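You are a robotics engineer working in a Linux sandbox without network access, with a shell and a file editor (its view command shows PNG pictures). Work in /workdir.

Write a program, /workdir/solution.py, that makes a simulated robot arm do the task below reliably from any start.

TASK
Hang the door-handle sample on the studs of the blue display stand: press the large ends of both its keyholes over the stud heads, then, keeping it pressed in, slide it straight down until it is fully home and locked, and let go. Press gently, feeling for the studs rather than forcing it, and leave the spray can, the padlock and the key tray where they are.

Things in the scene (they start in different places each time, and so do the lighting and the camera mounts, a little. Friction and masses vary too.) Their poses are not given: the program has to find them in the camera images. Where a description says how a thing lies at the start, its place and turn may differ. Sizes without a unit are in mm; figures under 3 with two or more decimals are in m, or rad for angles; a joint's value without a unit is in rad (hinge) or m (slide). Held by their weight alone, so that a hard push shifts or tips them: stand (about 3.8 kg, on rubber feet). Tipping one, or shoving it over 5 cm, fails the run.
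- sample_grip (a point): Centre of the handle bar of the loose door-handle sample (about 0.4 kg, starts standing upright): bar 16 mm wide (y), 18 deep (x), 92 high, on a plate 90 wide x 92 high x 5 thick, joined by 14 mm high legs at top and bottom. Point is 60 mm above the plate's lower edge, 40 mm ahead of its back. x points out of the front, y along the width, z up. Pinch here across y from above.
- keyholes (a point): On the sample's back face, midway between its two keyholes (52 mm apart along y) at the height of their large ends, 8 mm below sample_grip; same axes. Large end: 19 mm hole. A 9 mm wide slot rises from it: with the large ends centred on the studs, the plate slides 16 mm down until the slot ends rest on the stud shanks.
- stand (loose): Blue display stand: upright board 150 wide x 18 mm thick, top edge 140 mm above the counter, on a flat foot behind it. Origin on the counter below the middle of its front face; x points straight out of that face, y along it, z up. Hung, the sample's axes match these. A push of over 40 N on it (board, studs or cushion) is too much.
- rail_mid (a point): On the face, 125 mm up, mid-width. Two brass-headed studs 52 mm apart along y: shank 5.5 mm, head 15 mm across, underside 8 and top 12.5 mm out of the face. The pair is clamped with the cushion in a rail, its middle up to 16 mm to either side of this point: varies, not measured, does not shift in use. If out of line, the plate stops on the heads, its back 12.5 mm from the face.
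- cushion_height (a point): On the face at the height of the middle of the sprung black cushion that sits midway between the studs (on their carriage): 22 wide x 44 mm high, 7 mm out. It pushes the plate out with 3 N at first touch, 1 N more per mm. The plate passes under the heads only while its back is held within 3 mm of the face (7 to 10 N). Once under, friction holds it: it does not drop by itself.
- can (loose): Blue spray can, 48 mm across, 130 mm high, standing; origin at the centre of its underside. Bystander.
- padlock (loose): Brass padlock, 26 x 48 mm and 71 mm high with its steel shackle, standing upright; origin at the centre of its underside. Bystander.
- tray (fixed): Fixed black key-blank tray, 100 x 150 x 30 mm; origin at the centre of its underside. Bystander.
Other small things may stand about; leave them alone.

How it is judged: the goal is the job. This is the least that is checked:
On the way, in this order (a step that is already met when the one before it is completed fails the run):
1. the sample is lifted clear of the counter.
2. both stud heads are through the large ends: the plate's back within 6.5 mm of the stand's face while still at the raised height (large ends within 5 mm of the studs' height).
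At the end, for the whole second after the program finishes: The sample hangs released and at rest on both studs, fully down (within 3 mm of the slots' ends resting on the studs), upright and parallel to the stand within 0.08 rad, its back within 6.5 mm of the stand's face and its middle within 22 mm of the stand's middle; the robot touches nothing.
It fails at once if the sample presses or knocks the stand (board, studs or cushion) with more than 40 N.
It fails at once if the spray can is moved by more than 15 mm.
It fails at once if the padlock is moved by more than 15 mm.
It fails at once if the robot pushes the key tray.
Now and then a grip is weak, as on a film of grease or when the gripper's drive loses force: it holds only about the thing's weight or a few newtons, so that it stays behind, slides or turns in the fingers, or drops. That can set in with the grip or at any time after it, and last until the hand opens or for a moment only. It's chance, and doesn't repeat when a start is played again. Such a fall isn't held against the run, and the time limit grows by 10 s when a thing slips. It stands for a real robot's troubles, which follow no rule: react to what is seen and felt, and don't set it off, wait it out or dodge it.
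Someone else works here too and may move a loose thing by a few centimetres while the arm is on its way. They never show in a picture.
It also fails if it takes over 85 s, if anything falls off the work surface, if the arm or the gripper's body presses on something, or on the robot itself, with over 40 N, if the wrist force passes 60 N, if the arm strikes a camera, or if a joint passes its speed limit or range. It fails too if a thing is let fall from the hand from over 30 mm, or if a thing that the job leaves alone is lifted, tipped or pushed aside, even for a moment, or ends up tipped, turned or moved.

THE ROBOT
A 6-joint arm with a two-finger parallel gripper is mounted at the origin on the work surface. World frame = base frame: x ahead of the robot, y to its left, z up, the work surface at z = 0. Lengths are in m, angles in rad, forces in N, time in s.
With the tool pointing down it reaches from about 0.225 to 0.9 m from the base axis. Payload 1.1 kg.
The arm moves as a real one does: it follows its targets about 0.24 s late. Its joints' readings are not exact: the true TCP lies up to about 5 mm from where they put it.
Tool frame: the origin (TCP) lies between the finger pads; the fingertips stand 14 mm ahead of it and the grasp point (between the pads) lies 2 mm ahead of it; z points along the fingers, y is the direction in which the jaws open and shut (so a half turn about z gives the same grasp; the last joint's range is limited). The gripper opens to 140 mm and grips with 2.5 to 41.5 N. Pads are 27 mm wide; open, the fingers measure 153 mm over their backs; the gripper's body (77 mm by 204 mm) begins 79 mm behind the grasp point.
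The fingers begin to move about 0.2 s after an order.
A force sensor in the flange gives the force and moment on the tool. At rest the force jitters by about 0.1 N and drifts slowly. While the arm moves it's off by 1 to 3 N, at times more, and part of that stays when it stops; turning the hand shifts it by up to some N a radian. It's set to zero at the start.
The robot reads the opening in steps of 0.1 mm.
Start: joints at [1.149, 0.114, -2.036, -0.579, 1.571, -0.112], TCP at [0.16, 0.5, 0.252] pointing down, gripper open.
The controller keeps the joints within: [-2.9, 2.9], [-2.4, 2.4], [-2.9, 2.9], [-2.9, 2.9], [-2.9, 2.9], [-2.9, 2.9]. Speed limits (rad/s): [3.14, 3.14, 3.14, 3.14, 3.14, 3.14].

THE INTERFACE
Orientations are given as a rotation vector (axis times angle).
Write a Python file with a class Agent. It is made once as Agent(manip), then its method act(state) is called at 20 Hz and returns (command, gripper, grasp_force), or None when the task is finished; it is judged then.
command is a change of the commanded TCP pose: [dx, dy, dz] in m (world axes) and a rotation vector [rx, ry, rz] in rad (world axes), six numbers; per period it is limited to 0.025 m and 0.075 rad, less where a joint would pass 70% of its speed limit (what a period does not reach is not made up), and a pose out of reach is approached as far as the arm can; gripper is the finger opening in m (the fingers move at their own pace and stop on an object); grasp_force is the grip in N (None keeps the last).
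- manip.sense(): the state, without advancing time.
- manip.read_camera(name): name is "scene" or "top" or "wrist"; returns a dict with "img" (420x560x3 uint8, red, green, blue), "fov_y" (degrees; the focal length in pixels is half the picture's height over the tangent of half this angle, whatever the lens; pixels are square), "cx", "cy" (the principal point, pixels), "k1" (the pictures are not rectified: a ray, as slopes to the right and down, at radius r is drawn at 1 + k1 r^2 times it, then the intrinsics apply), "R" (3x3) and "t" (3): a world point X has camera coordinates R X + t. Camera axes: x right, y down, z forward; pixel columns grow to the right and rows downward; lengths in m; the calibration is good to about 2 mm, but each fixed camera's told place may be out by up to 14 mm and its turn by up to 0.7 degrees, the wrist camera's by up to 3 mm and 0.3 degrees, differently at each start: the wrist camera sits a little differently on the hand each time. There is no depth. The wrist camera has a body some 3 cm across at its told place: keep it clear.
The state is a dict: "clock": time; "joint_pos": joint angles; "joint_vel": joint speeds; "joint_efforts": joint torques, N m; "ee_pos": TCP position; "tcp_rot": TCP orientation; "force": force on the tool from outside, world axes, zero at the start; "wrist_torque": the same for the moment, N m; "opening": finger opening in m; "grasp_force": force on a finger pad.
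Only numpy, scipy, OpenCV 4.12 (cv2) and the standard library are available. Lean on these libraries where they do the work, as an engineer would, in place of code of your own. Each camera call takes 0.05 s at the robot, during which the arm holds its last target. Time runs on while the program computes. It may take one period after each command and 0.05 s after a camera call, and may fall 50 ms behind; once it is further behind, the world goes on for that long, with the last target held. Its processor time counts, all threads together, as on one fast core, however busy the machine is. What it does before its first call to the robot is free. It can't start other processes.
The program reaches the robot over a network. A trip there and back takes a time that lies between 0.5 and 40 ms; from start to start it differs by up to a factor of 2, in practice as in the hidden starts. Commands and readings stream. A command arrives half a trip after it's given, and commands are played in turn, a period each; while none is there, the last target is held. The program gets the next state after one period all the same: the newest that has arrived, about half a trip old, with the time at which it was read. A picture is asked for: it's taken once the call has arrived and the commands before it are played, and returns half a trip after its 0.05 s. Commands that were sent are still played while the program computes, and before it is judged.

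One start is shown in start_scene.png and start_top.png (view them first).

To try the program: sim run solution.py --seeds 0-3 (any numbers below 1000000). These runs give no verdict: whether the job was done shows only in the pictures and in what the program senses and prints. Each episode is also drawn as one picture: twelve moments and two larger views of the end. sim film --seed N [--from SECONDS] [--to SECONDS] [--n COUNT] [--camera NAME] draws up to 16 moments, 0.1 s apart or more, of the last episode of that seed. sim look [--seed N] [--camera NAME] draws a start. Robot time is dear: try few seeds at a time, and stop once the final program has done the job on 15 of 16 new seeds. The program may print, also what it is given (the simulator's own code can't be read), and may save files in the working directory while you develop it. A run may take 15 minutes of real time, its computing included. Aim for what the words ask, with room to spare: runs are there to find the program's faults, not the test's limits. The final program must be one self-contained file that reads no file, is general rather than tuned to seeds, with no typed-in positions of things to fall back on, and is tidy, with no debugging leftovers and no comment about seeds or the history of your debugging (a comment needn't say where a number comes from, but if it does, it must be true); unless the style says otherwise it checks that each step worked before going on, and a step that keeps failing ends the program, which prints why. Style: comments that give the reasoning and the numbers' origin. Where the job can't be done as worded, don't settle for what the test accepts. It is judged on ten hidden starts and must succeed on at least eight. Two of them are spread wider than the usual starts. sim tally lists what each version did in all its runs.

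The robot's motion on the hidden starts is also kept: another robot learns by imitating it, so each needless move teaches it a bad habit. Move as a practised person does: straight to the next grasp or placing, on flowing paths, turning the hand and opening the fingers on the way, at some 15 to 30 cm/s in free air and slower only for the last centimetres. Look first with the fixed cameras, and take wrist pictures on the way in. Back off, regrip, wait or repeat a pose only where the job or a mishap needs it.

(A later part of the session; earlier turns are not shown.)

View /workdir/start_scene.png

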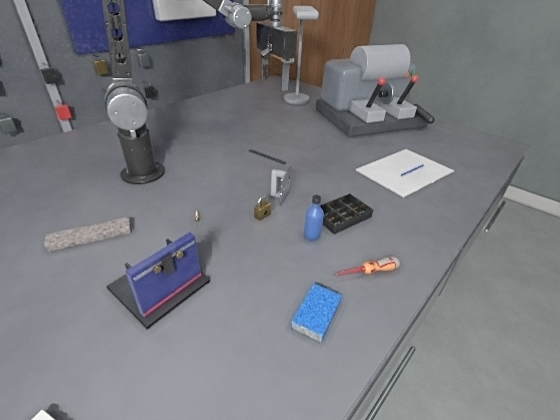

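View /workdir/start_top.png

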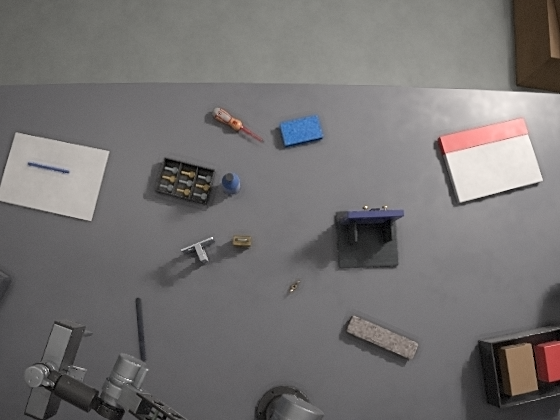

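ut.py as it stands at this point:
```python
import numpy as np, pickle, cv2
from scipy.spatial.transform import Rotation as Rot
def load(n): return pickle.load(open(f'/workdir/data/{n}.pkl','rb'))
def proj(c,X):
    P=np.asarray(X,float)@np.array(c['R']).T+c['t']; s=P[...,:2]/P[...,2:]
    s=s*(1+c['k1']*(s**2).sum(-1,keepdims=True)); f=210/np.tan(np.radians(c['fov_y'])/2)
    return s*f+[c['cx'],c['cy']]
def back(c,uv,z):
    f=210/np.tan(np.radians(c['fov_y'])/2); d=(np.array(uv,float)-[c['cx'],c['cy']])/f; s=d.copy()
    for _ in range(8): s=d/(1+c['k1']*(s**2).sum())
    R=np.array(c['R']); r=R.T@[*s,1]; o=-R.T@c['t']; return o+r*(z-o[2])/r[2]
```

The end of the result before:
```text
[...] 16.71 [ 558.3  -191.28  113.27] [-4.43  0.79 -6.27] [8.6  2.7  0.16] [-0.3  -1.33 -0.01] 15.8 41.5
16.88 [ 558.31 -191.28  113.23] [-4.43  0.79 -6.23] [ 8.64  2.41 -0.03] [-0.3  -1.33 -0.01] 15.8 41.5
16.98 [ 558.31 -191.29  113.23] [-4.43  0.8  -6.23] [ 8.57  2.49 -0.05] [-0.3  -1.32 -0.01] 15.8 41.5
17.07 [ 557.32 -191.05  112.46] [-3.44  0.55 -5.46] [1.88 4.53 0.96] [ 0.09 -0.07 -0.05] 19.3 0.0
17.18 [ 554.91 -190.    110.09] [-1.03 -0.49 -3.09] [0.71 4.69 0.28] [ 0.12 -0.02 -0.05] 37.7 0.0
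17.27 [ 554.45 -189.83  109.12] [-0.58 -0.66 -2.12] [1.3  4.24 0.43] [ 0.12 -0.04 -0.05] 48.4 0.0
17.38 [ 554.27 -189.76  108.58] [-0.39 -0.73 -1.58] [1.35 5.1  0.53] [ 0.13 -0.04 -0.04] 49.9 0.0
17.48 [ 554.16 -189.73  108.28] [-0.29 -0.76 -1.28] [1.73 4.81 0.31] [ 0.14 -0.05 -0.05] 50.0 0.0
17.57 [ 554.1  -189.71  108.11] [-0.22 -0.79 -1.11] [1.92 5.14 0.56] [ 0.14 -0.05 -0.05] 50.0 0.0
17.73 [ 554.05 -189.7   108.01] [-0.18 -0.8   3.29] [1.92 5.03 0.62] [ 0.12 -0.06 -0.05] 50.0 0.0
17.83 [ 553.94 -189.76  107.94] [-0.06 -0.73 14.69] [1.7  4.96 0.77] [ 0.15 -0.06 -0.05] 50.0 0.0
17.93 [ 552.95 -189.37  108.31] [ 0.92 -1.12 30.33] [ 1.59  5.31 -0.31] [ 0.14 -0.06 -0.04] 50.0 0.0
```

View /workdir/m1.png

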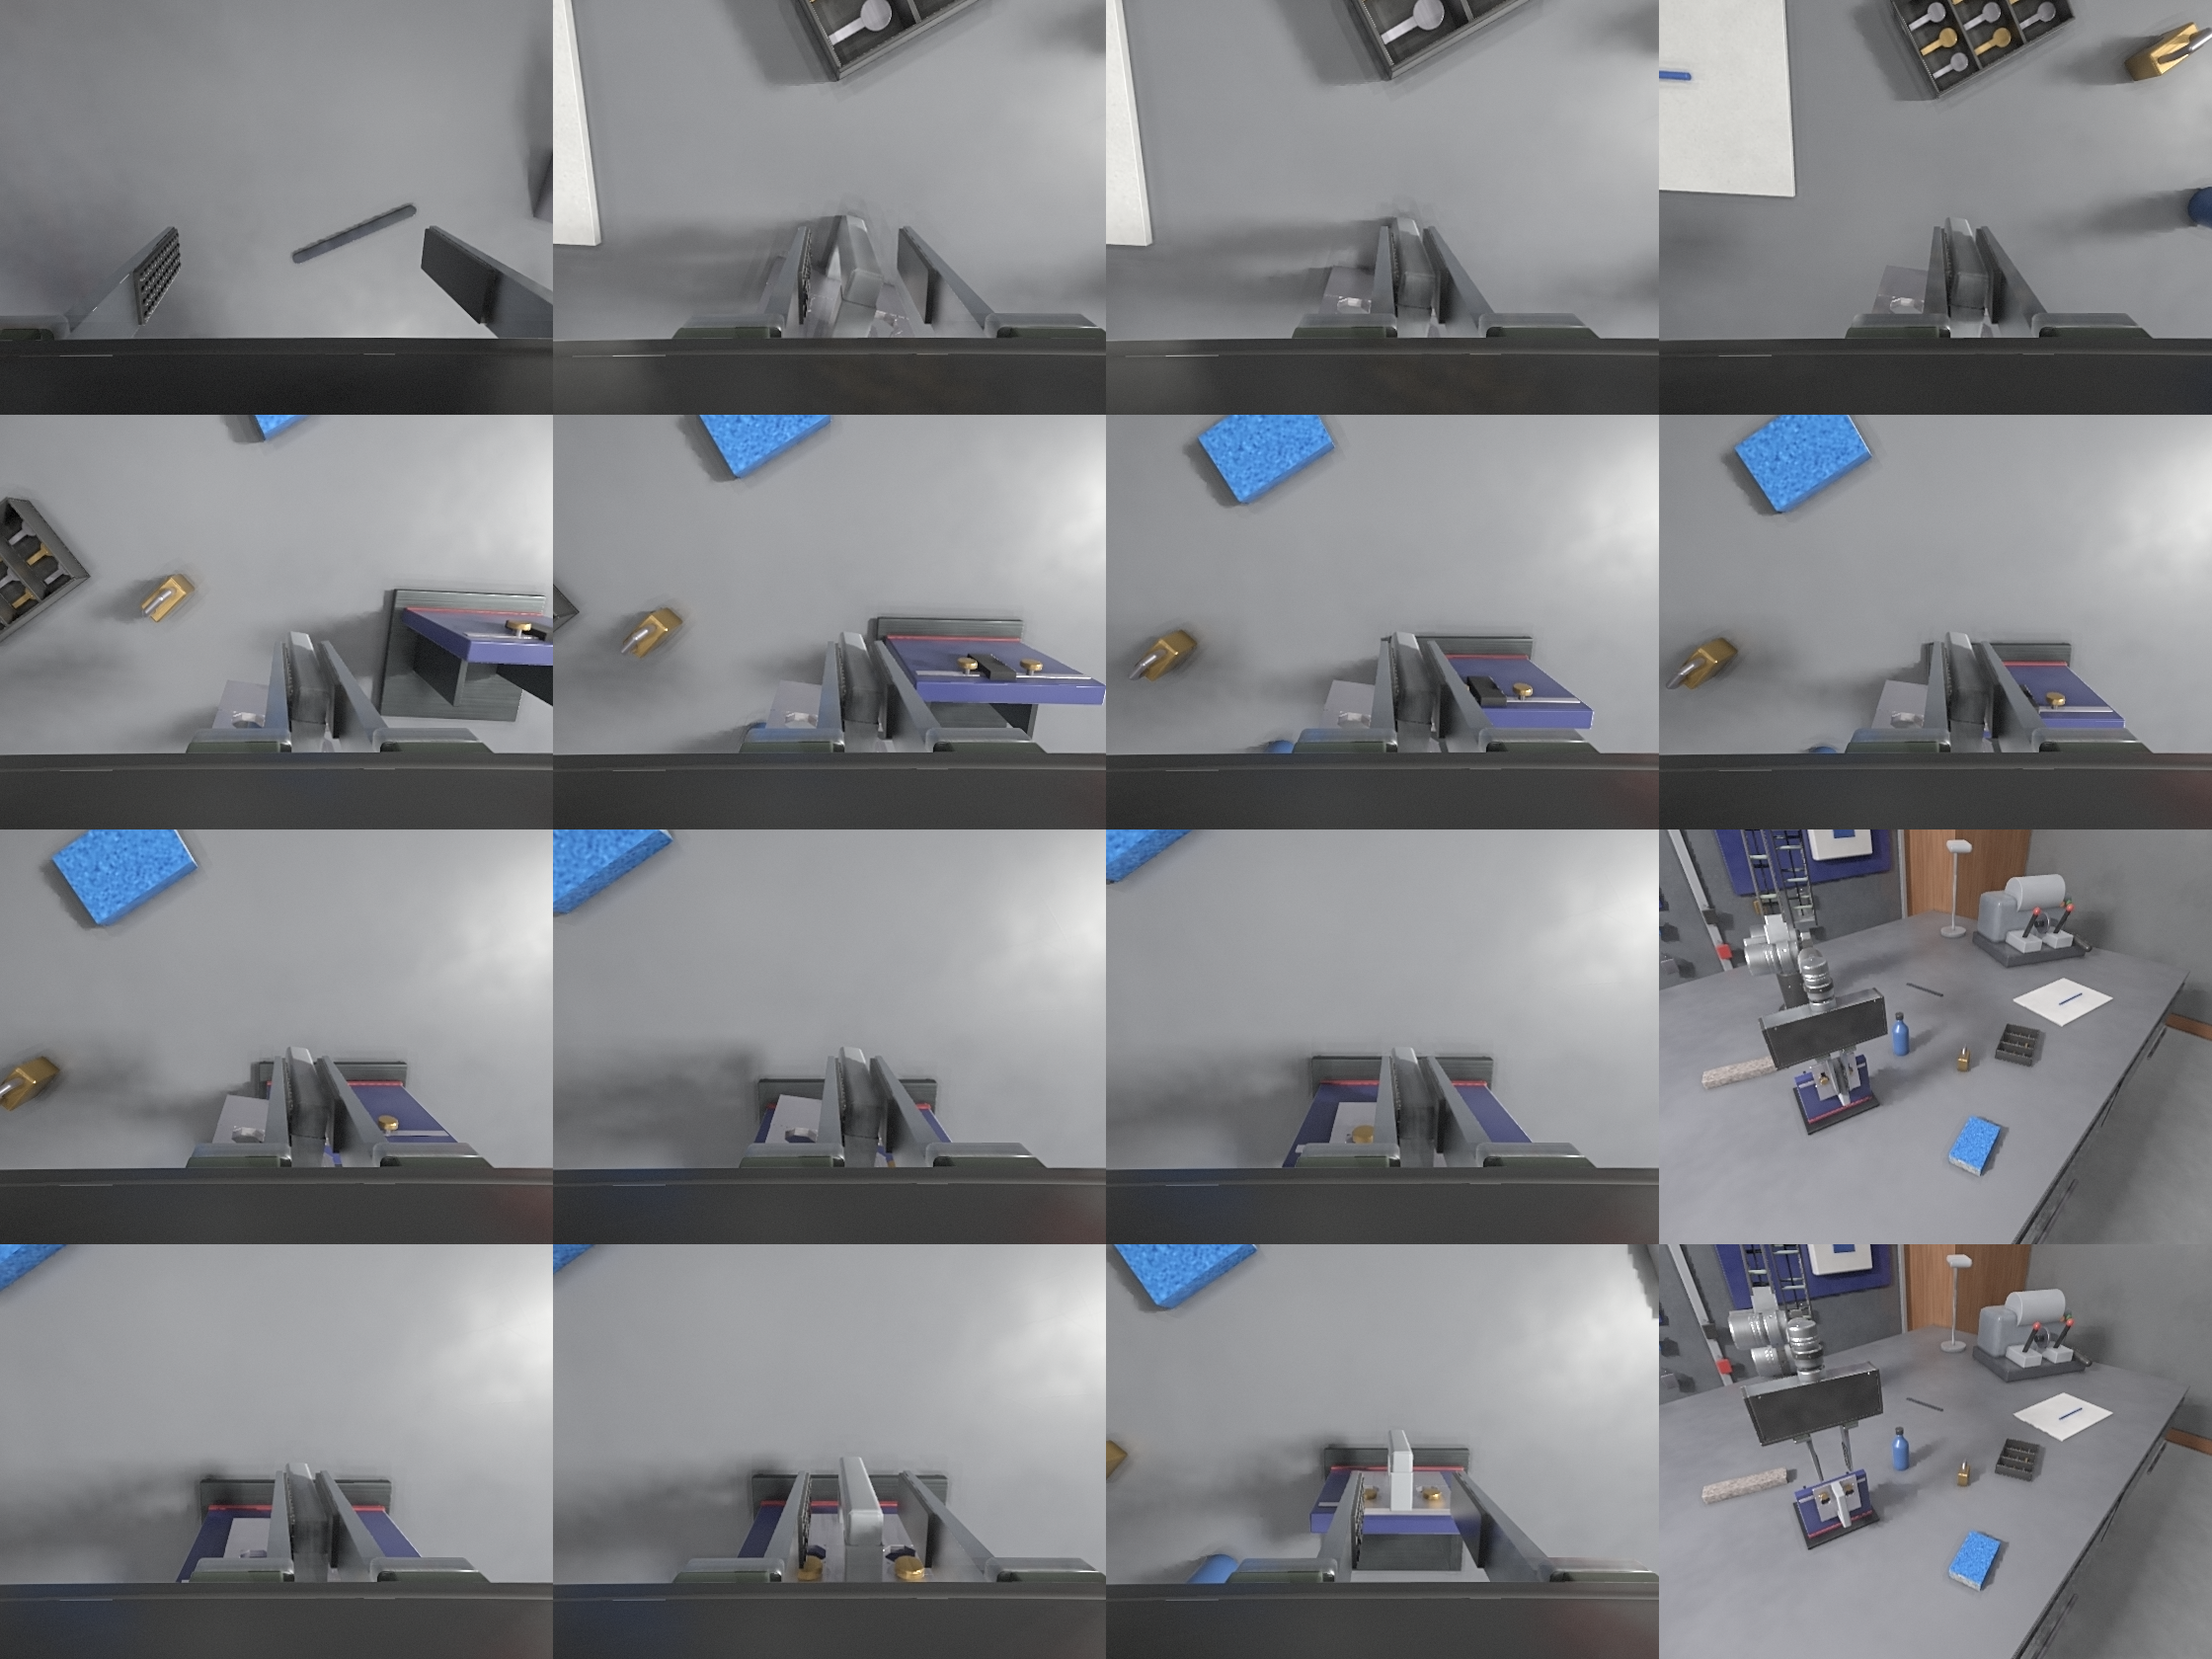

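```bash
cd /workdir; python3 -c "
from ut import *
L,P=load('ex2');L1,P1=load('ex1')
def z(p,x,y,w=175,h=140,k=4): return cv2.resize(p['img'][y:y+h,x:x+w,::-1],None,fx=k,fy=k,interpolation=cv2.INTER_CUBIC)
cv2.imwrite('m1.png',np.vstack([np.hstack([z(P[0],40,215),z(P[0],385,215)]),np.hstack([z(P[3],200,210),z(P[9],200,210)]),np.hstack([z(P[13],220,210),z(P[14],220,180)])]))
"
```

View /workdir/m1.png

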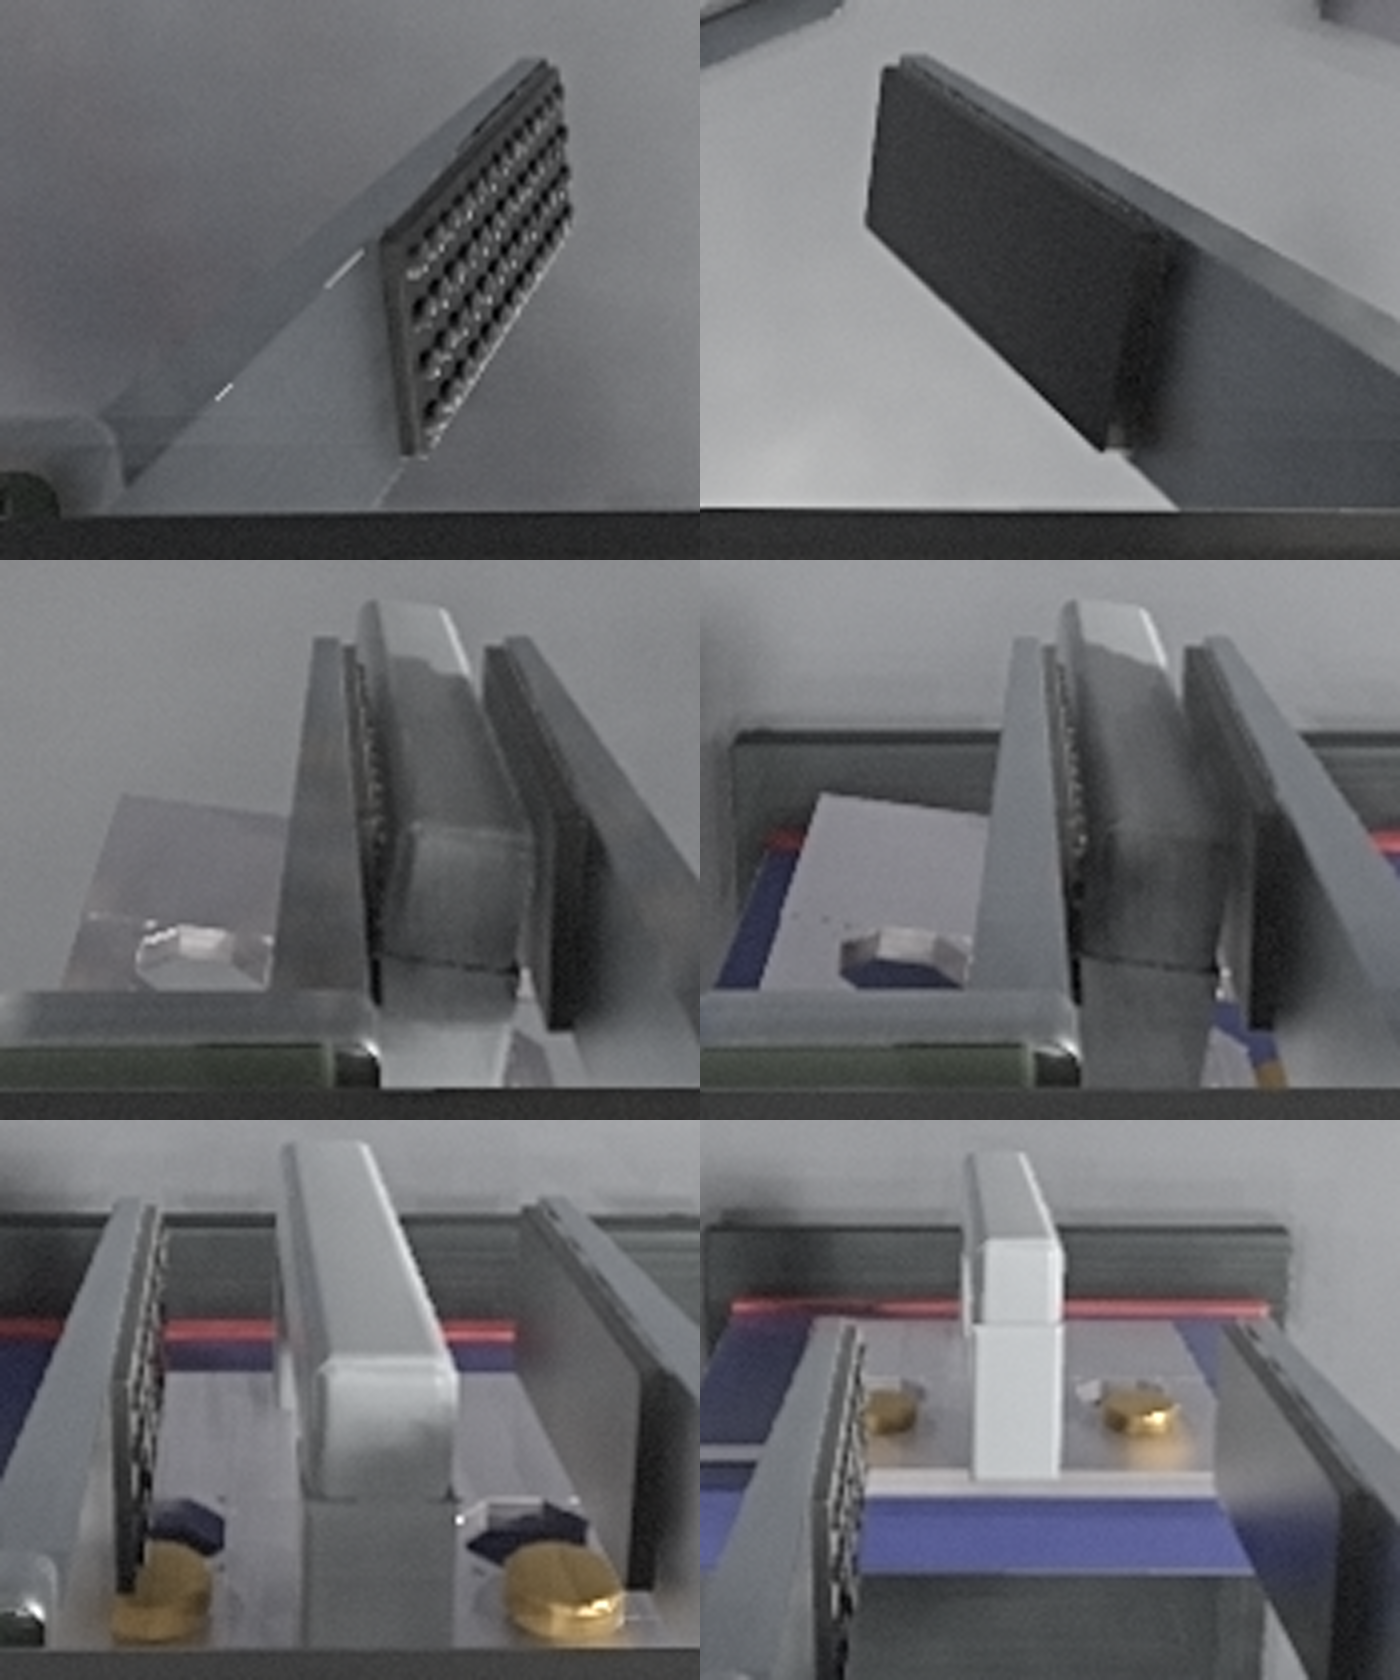

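```bash
cd /workdir; cat > vis.py <<'E'
import itertools
from collections import namedtuple

import cv2
import numpy as np
from scipy.optimize import least_squares
from scipy.spatial.transform import Rotation

cv2.setNumThreads(1)
MM = 1e-3


def wrap(angle):
    return (angle + np.pi) % (2 * np.pi) - np.pi


def frame(position=(0, 0, 0), yaw=0.0, pitch=0.0, roll=0.0):
    """A 4x4 pose: turned about z, then about its own y, then its own x."""
    pose = np.eye(4)
    pose[:3, :3] = Rotation.from_euler("ZYX", [yaw, pitch, roll]).as_matrix()
    pose[:3, 3] = position
    return pose


def nudge(step):
    """The 4x4 pose of a small shift and rotation vector."""
    pose = np.eye(4)
    pose[:3, :3] = cv2.Rodrigues(np.array(step[3:], float))[0]
    pose[:3, 3] = step[:3]
    return pose


def carry(pose, points):
    return np.asarray(points) @ pose[:3, :3].T + pose[:3, 3]


def yaw_of(pose):
    """Yaw taken from the y axis, so that it holds at any pitch."""
    return np.arctan2(-pose[0, 1], pose[1, 1])


def box(x, y, z):
    """Lower and upper corner in m, from three spans in mm."""
    return np.sort(np.array([x, y, z], float).T, axis=0) * MM


def corners(solid):
    return np.array(list(itertools.product(*solid.T)))


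class Shape:
    """Points along a thing's straight edges, and the boxes that can hide them.

    An edge is (start, end, bright) in mm; `bright` points to the side that is
    usually the brighter one, or is None.
    """

    def __init__(self, edges, solids=(), spacing=3.0):
        points, tangents, bright = [], [], []
        for start, end, side in edges:
            start, end = np.array(start, float), np.array(end, float)
            length = np.linalg.norm(end - start)
            count = max(2, round(length / spacing))
            for share in np.linspace(1.5 / length, 1 - 1.5 / length, count):
                points.append((start + share * (end - start)) * MM)
                tangents.append((end - start) / length)
                bright.append(side or (0, 0, 0))
        self.points, self.tangents = np.array(points), np.array(tangents)
        self.bright = np.array(bright, float)
        self.solids = np.array(solids).reshape(-1, 2, 3)

    def seen_from(self, eye):
        """Slab test of every point's line of sight against every box."""
        ray = (eye - self.points + 1e-9)[:, None]
        low = (self.solids[:, 0] + 0.1 * MM - self.points[:, None]) / ray
        high = (self.solids[:, 1] - 0.1 * MM - self.points[:, None]) / ray
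        enter, leave = np.minimum(low, high).max(2), np.maximum(low, high).min(2)
        return ~((enter < leave) & (leave > 0)).any(1)


class View:
    """One picture with its camera model."""

    def __init__(self, picture):
        self.image = np.asarray(picture["img"])
        self.smooth = cv2.GaussianBlur(self.image.astype(np.float32), (0, 0), 0.8)
        self.focal = self.image.shape[0] / 2 / np.tan(np.radians(picture["fov_y"]) / 2)
        self.centre = np.array([picture["cx"], picture["cy"]])
        self.k1 = picture["k1"]
        self.to_camera = np.eye(4)
        self.to_camera[:3, :3], self.to_camera[:3, 3] = picture["R"], picture["t"]
        self.clear = np.ones(self.image.shape[:2], np.uint8)

    @property
    def eye(self):
        return np.linalg.inv(self.to_camera)[:3, 3]

    def project(self, points, pose=np.eye(4)):
        local = carry(self.to_camera @ pose, points)
        slope = local[..., :2] / np.maximum(local[..., 2:], 5 * MM)
        stretch = 1 + self.k1 * (slope ** 2).sum(-1, keepdims=True)
        return slope * np.maximum(stretch, 0.7) * self.focal + self.centre

    def on_level(self, pixels, height):
        """Where the pixels' rays meet the level plane at this height."""
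        matrix = np.array([[self.focal, 0, self.centre[0]], [0, self.focal, self.centre[1]], [0, 0, 1]])
        slope = cv2.undistortPoints(np.array(pixels, float).reshape(-1, 1, 2), matrix,
                                    np.array([self.k1, 0, 0, 0]))[:, 0]
        rays = np.c_[slope, np.ones(len(slope))] @ self.to_camera[:3, :3]
        return self.eye + rays * (height - self.eye[2]) / rays[:, 2:]

    def hide(self, solids, pose, margin):
        """Mark the pixels that these boxes cover, plus a margin in pixels."""
        for solid in solids:
            pixels = np.clip(self.project(corners(solid), pose), -5000, 5000)
            hull = cv2.convexHull(pixels.round().astype(np.int32))
            cv2.fillConvexPoly(self.clear, hull, 0)
            cv2.polylines(self.clear, [hull], True, 0, 2 * margin + 1)

    def is_clear(self, pixels):
        return sample_at(self.clear, pixels[None], cv2.INTER_NEAREST)[0] > 0


def sample_at(image, pixels, mode=cv2.INTER_LINEAR):
    return cv2.remap(image, pixels.astype(np.float32), None, mode)


# Model points that should be drawn on the lines through `pixels` with these
# normals; `share` is the part of the visible points that found an edge.
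Match = namedtuple("Match", "view points pixels normals weights expected")


def match_edges(view, shape, pose, reach, faint=2.0):
    """Search across each projected edge, `reach` pixels either way."""
    pixels = view.project(shape.points, pose)
    along = view.project(shape.points + MM * shape.tangents, pose) - pixels
    length = np.linalg.norm(along, axis=1)
    keep = shape.seen_from(carry(np.linalg.inv(pose), view.eye)) & view.is_clear(pixels) & (length > 0.15)
    if not keep.any():
        return Match(view, np.zeros((0, 3)), np.zeros((0, 2)), np.zeros((0, 2)), np.zeros(0), 0)
    points, pixels, along = shape.points[keep], pixels[keep], along[keep] / length[keep, None]
    normals = along[:, ::-1] * [1, -1]
    bright = view.project(points + MM * shape.bright[keep], pose) - pixels
    sign = np.sign((bright * normals).sum(1).round(6))[:, None]

    offsets = np.arange(-reach - 1, reach + 1.01, 0.5)
    line = pixels[:, None] + offsets[:, None] * normals[:, None]
    profile = sum(sample_at(view.smooth, line + shift * along[:, None], cv2.INTER_CUBIC) for shift in (-1, 1)) / 2
    change = profile[:, 2:] - profile[:, :-2]          # grey levels per pixel
    strength = np.sqrt((change ** 2).mean(2))
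    inner, offsets = strength[:, 1:-1], offsets[2:-2]
    peak = (inner >= strength[:, :-2]) & (inner > strength[:, 2:]) & (inner > faint)
    wrong_way = sign * change[:, 1:-1].sum(2) < 0
    merit = peak * np.sqrt(inner) * np.where(wrong_way, 0.15, 1) * np.exp(-0.7 * (offsets / reach) ** 2)
    rows, best = np.arange(len(points)), merit.argmax(1)
    before, top, after = (strength[rows, best + k] for k in range(3))
    offset = offsets[best] + 0.25 * (before - after) / np.minimum(before - 2 * top + after, -1e-6)
    weights = np.minimum(top / 8, 1) * np.where(wrong_way[rows, best], 0.3, 1) * np.minimum(length[keep], 1)
    found = merit[rows, best] > 0
    return Match(view, points[found], (pixels + offset[:, None] * normals)[found],
                 normals[found], weights[found], len(points))


def misses(match, pose):
    return ((match.view.project(match.points, pose) - match.pixels) * match.normals).sum(1)


def agreement(match, pose):
    """The share of the visible edge points that lie within a pixel of an edge."""
    return (abs(misses(match, pose)) < 1).sum() / max(match.expected, 15)


def solve_pose(matches, pose, slack, prior=None, scale=0.5):
    """Robust fit of a pose; `slack` is how far each of its six axes may stray from `prior`."""
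    prior = pose if prior is None else prior
    slack = np.array(slack, float)
    free = slack > 0
    offset = np.linalg.inv(prior) @ pose
    start = np.r_[offset[:3, 3], cv2.Rodrigues(offset[:3, :3])[0].ravel()]

    def posed(x):
        step = np.zeros(6)
        step[free] = x * slack[free]
        return prior @ nudge(step)

    def residuals(x):
        trial = posed(x)
        # Cauchy loss on the picture terms only: the prior stays quadratic.
        miss = np.concatenate([misses(m, trial) for m in matches]) / scale
        weights = np.concatenate([m.weights for m in matches])
        return np.r_[np.sign(miss) * np.sqrt(np.log1p(miss ** 2)) * weights * scale, x]

    return posed(least_squares(residuals, start[free] / slack[free], method="lm", max_nfev=60, xtol=1e-3, ftol=1e-3).x)


def fit(view, shape, pose, slack, reaches=(5, 3, 2), others=(), prior=None):
    """Pull the shape onto the picture's edges, together with matches already made."""
    prior = pose if prior is None else prior
    for reach in reaches:
        match = match_edges(view, shape, pose, reach)
        if len(match.points) < 8:
            break
        pose = solve_pose([match, *others], pose, slack, prior, scale=reach / 4)
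    return pose, match
E
cat > t1.py <<'E'
from ut import load,Rot
from vis import *
import time
np.set_printoptions(precision=2,suppress=True,linewidth=200)
X,Y,Z=(1,0,0),(0,1,0),(0,0,1);NX,NY,NZ=(-1,0,0),(0,-1,0),(0,0,-1)
L,P=load('ex2');L1,P1=load('ex1')
def tool(st):
    T=np.eye(4);T[:3,:3]=Rot.from_rotvec(st['tcp_rot']).as_matrix();T[:3,3]=st['ee_pos'];return T
M=View(P[0]).to_camera@tool(P[0]['st'])  # tool->camera
def mk(p):
    v=View(p); v.tool=np.linalg.inv(v.to_camera)@M; h=p['st']['opening']*500
    v.hide([box((-15,15),(s*(h-1),s*(h+11)),(-79,15)) for s in(1,-1)]+[box((-17,17),(s*(h+2),s*(h+37)),(-90,-77)) for s in(1,-1)]+[box((-39,42),(-102,102),(-130,-100))],v.tool,5)
    return v
def draw(v,sh,pose,m,k=4,ctr=None,w=175,h=140):
    c=v.project(sh.points,pose); x0,y0=(np.clip(c.mean(0) if ctr is None else ctr,[w/2,h/2],[560-w/2,420-h/2])-[w/2,h/2]).astype(int)
    im=v.image[...,::-1].copy(); im[v.clear==0,2]//=2
    im=cv2.resize(im[y0:y0+h,x0:x0+w],None,fx=k,fy=k,interpolation=cv2.INTER_CUBIC)
    vis=sh.seen_from(carry(np.linalg.inv(pose),v.eye))
    for q in c[vis]: cv2.circle(im,tuple((((q-[x0,y0]+.5)*k-.5)).round().astype(int)),1,(0,0,255),-1)
    for q in m.pixels: cv2.circle(im,tuple((((q-[x0,y0]+.5)*k-.5)).round().astype(int)),1,(0,255,0),-1)
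    return im
def sheet(I,n,f='m1.png'):
    I=list(I)+[I[0]*0]*(-len(I)%n); cv2.imwrite(f,np.vstack([np.hstack(I[k:k+n]) for k in range(0,len(I),n)]))
def pp(T): return np.r_[T[:3,3]*1e3,np.degrees(Rot.from_matrix(T[:3,:3]).as_euler('ZYX'))]
if __name__=='__main__':
  E=[((0,-45,92),(0,45,92),X)]
  for s in (1,-1):
    E+=[((5,s*9,92),(5,s*45,92),NX),((0,s*45,92),(5,s*45,92),(0,-s,0)),((6,s*8,92),(31,s*8,92),(0,-s,0))]
    E+=[((0,s*45,0),(0,s*45,90),None),((5,s*45,0),(5,s*45,90),None)]
  S=Shape(E,[box((0,5),(-45,45),(0,92)),box((31,49),(-8,8),(0,92)),box((5,31),(-8,8),(78,92)),box((5,31),(-8,8),(0,14))])
  I=[]
  for p in P1[:7]:
    v=mk(p); t=time.time(); T,m=fit(v,S,frame((.4743,.3899,-.0068),-.41),[.01,.01,.01,0,0,.1],(8,5,3,2)); print(pp(T),agreement(m,T),time.time()-t); I.append(draw(v,S,T,m,3))
  E=[((0,-75,140),(0,75,140),None),((-18,-75,140),(-18,75,140),None)]
  for s in (1,-1): E+=[((0,s*75,140),(-18,s*75,140),None),((0,s*75,30),(0,s*75,140),None)]
  B=Shape(E,[box((-18,0),(-75,75),(0,140))],5)
  for p in P1[8:]+P[4:8]:
    v=mk(p); t=time.time(); T,m=fit(v,B,frame((.519,-.178,-.006),-.285),[.01,.01,.01,0,0,.1],(10,5,3,2)); print(pp(T),agreement(m,T),time.time()-t); I.append(draw(v,B,T,m,3))
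  sheet(I,4)
E
python3 t1.py
```

View /workdir/m1.png

```text
[474.3  389.9   -6.8  -23.49   0.     0.  ] 0.27439024390243905 0.02915811538696289
[474.3  389.9   -6.8  -23.49   0.     0.  ] 0.6434782608695652 0.024851560592651367
[474.3  389.9   -6.8  -23.49   0.     0.  ] 0.9279279279279279 0.024693727493286133
[474.3  389.9   -6.8  -23.49   0.     0.  ] 0.8656716417910447 0.02712249755859375
[474.3  389.9   -6.8  -23.49   0.     0.  ] 0.8818181818181818 0.025402307510375977
[474.3  389.9   -6.8  -23.49   0.     0.  ] 0.8271604938271605 0.024079084396362305
[474.3  389.9   -6.8  -23.49   0.     0.  ] 0.5901639344262295 0.025984525680541992
[ 519.   -178.     -6.    -16.33    0.      0.  ] 0.3523809523809524 0.02469325065612793
[ 519.   -178.     -6.    -16.33    0.      0.  ] 0.3125 0.024648427963256836
[ 519.   -178.     -6.    -16.33    0.      0.  ] 0.07894736842105263 0.021390914916992188
[ 519.   -178.     -6.    -16.33    0.      0.  ] 0.0 0.001283407211303711
[ 519.   -178.     -6.    -16.33    0.      0.  ] 0.0 0.0012516975402832031
[ 519.   -178.     -6.    -16.33    0.      0.  ] 0.1896551724137931 0.022344112396240234
[ 519.   -178.     -6.    -16.33    0.      0.  ] 0.4523809523809524 0.021655559539794922
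[ 519.   -178.     -6.    -16.33    0.      0.  ] 0.0 0.020508289337158203
[ 519.   -178.     -6.    -16.33    0.      0.  ] 0.06666666666666667 0.020525217056274414
```

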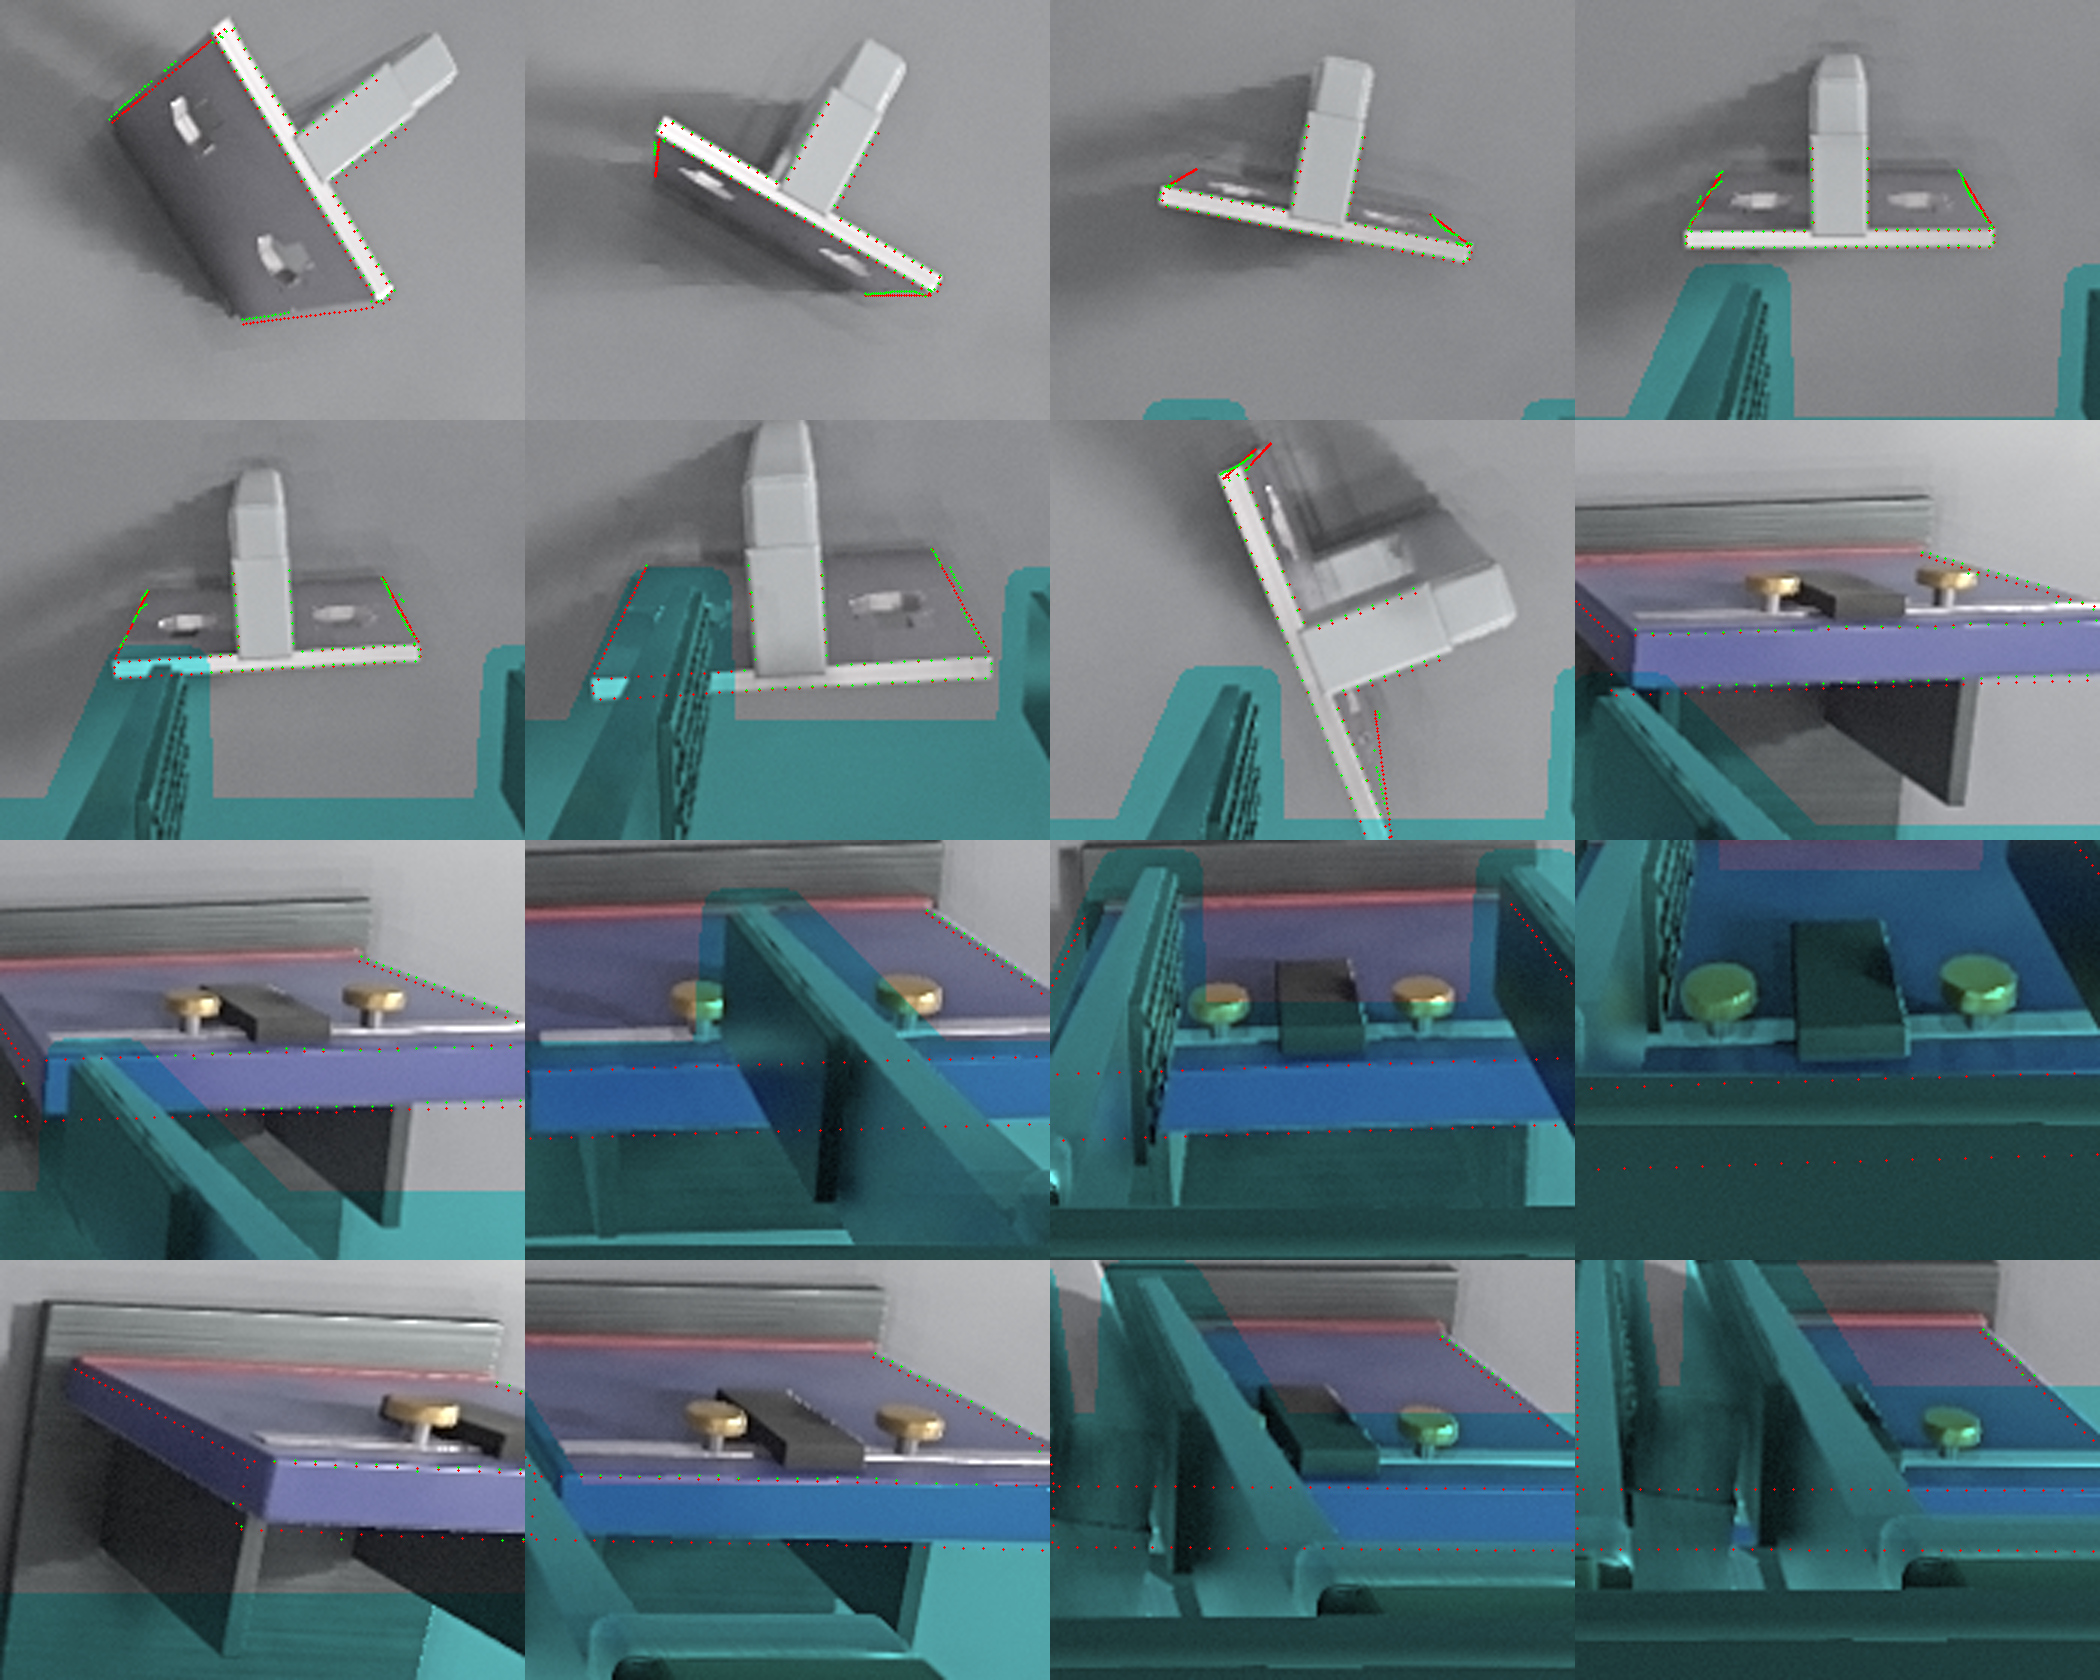

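```bash
cd /workdir; python3 - <<'E'
s=open('vis.py').read()
a=s.index('def solve_pose'); b=s.index('def fit(')
s=s[:a]+'''def solve_pose(matches, pose, slack, prior, scale):
    """Robust fit of a pose; `slack` is how far each of its six axes may stray from `prior`."""
    slack = np.array(slack, float)
    free = slack > 0
    offset = np.linalg.inv(prior) @ pose
    start = np.r_[offset[:3, 3], cv2.Rodrigues(offset[:3, :3])[0].ravel()]
    weights = np.concatenate([m.weights for m in matches])

    # The unknowns are counted from 1, as the solver sizes its first step by them.
    def posed(x):
        step = np.zeros(6)
        step[free] = (x - 1) * slack[free]
        return prior @ nudge(step)

    def residuals(x):
        # Cauchy loss on the picture terms only: the prior stays quadratic.
        trial = posed(x)
        miss = np.concatenate([misses(m, trial) for m in matches]) / scale
        return np.r_[np.sign(miss) * np.sqrt(np.log1p(miss ** 2)) * weights * scale, x - 1]

    guess = 1 + start[free] / slack[free]
    return posed(least_squares(residuals, guess, method="lm", max_nfev=50, xtol=1e-3, ftol=1e-3).x)


'''+s[b:]
open('vis.py','w').write(s)
E
sed -i 's/box((-39,42),(-102,102),(-130,-100))/box((-39,20),(-102,102),(-130,-90))/' t1.py; python3 t1.py
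```

View /workdir/m1.png

```text
[475.21 391.61  -5.77 -23.29   0.     0.  ] 1.0 0.046274423599243164
[475.12 390.65  -6.15 -23.44   0.     0.  ] 0.9655172413793104 0.035744428634643555
[475.01 390.21  -5.64 -23.31   0.     0.  ] 0.8482142857142857 0.0369110107421875
[474.66 389.95  -6.54 -23.29   0.     0.  ] 0.8731343283582089 0.03613424301147461
[474.42 389.98  -7.41 -23.52   0.     0.  ] 0.8818181818181818 0.0317995548248291
[474.19 389.91  -7.49 -23.68   0.     0.  ] 0.8271604938271605 0.029987335205078125
[474.52 390.83  -6.9  -23.28   0.     0.  ] 0.7518796992481203 0.03731203079223633
[ 515.98 -186.14  -12.59  -16.34    0.      0.  ] 0.8703703703703703 0.0428776741027832
[ 515.17 -186.05  -13.17  -16.19    0.      0.  ] 0.9130434782608695 0.04198002815246582
[ 517.86 -182.29   -6.98  -16.87    0.      0.  ] 0.8588235294117647 0.047165632247924805
[ 518.77 -177.93   -7.48  -16.35    0.      0.  ] 0.9333333333333333 0.030627965927124023
[ 519.   -178.     -6.    -16.33    0.      0.  ] 0.0 0.0012998580932617188
[ 514.01 -189.88  -15.27  -16.35    0.      0.  ] 0.9818181818181818 0.03511691093444824
[ 511.19 -190.01  -16.77  -16.43    0.      0.  ] 0.9540229885057471 0.040361881256103516
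[ 523.86 -177.61  -10.78  -16.72    0.      0.  ] 0.6491228070175439 0.04173135757446289
[ 521.88 -174.46   -8.61  -12.32    0.      0.  ] 0.6923076923076923 0.03539276123046875
```

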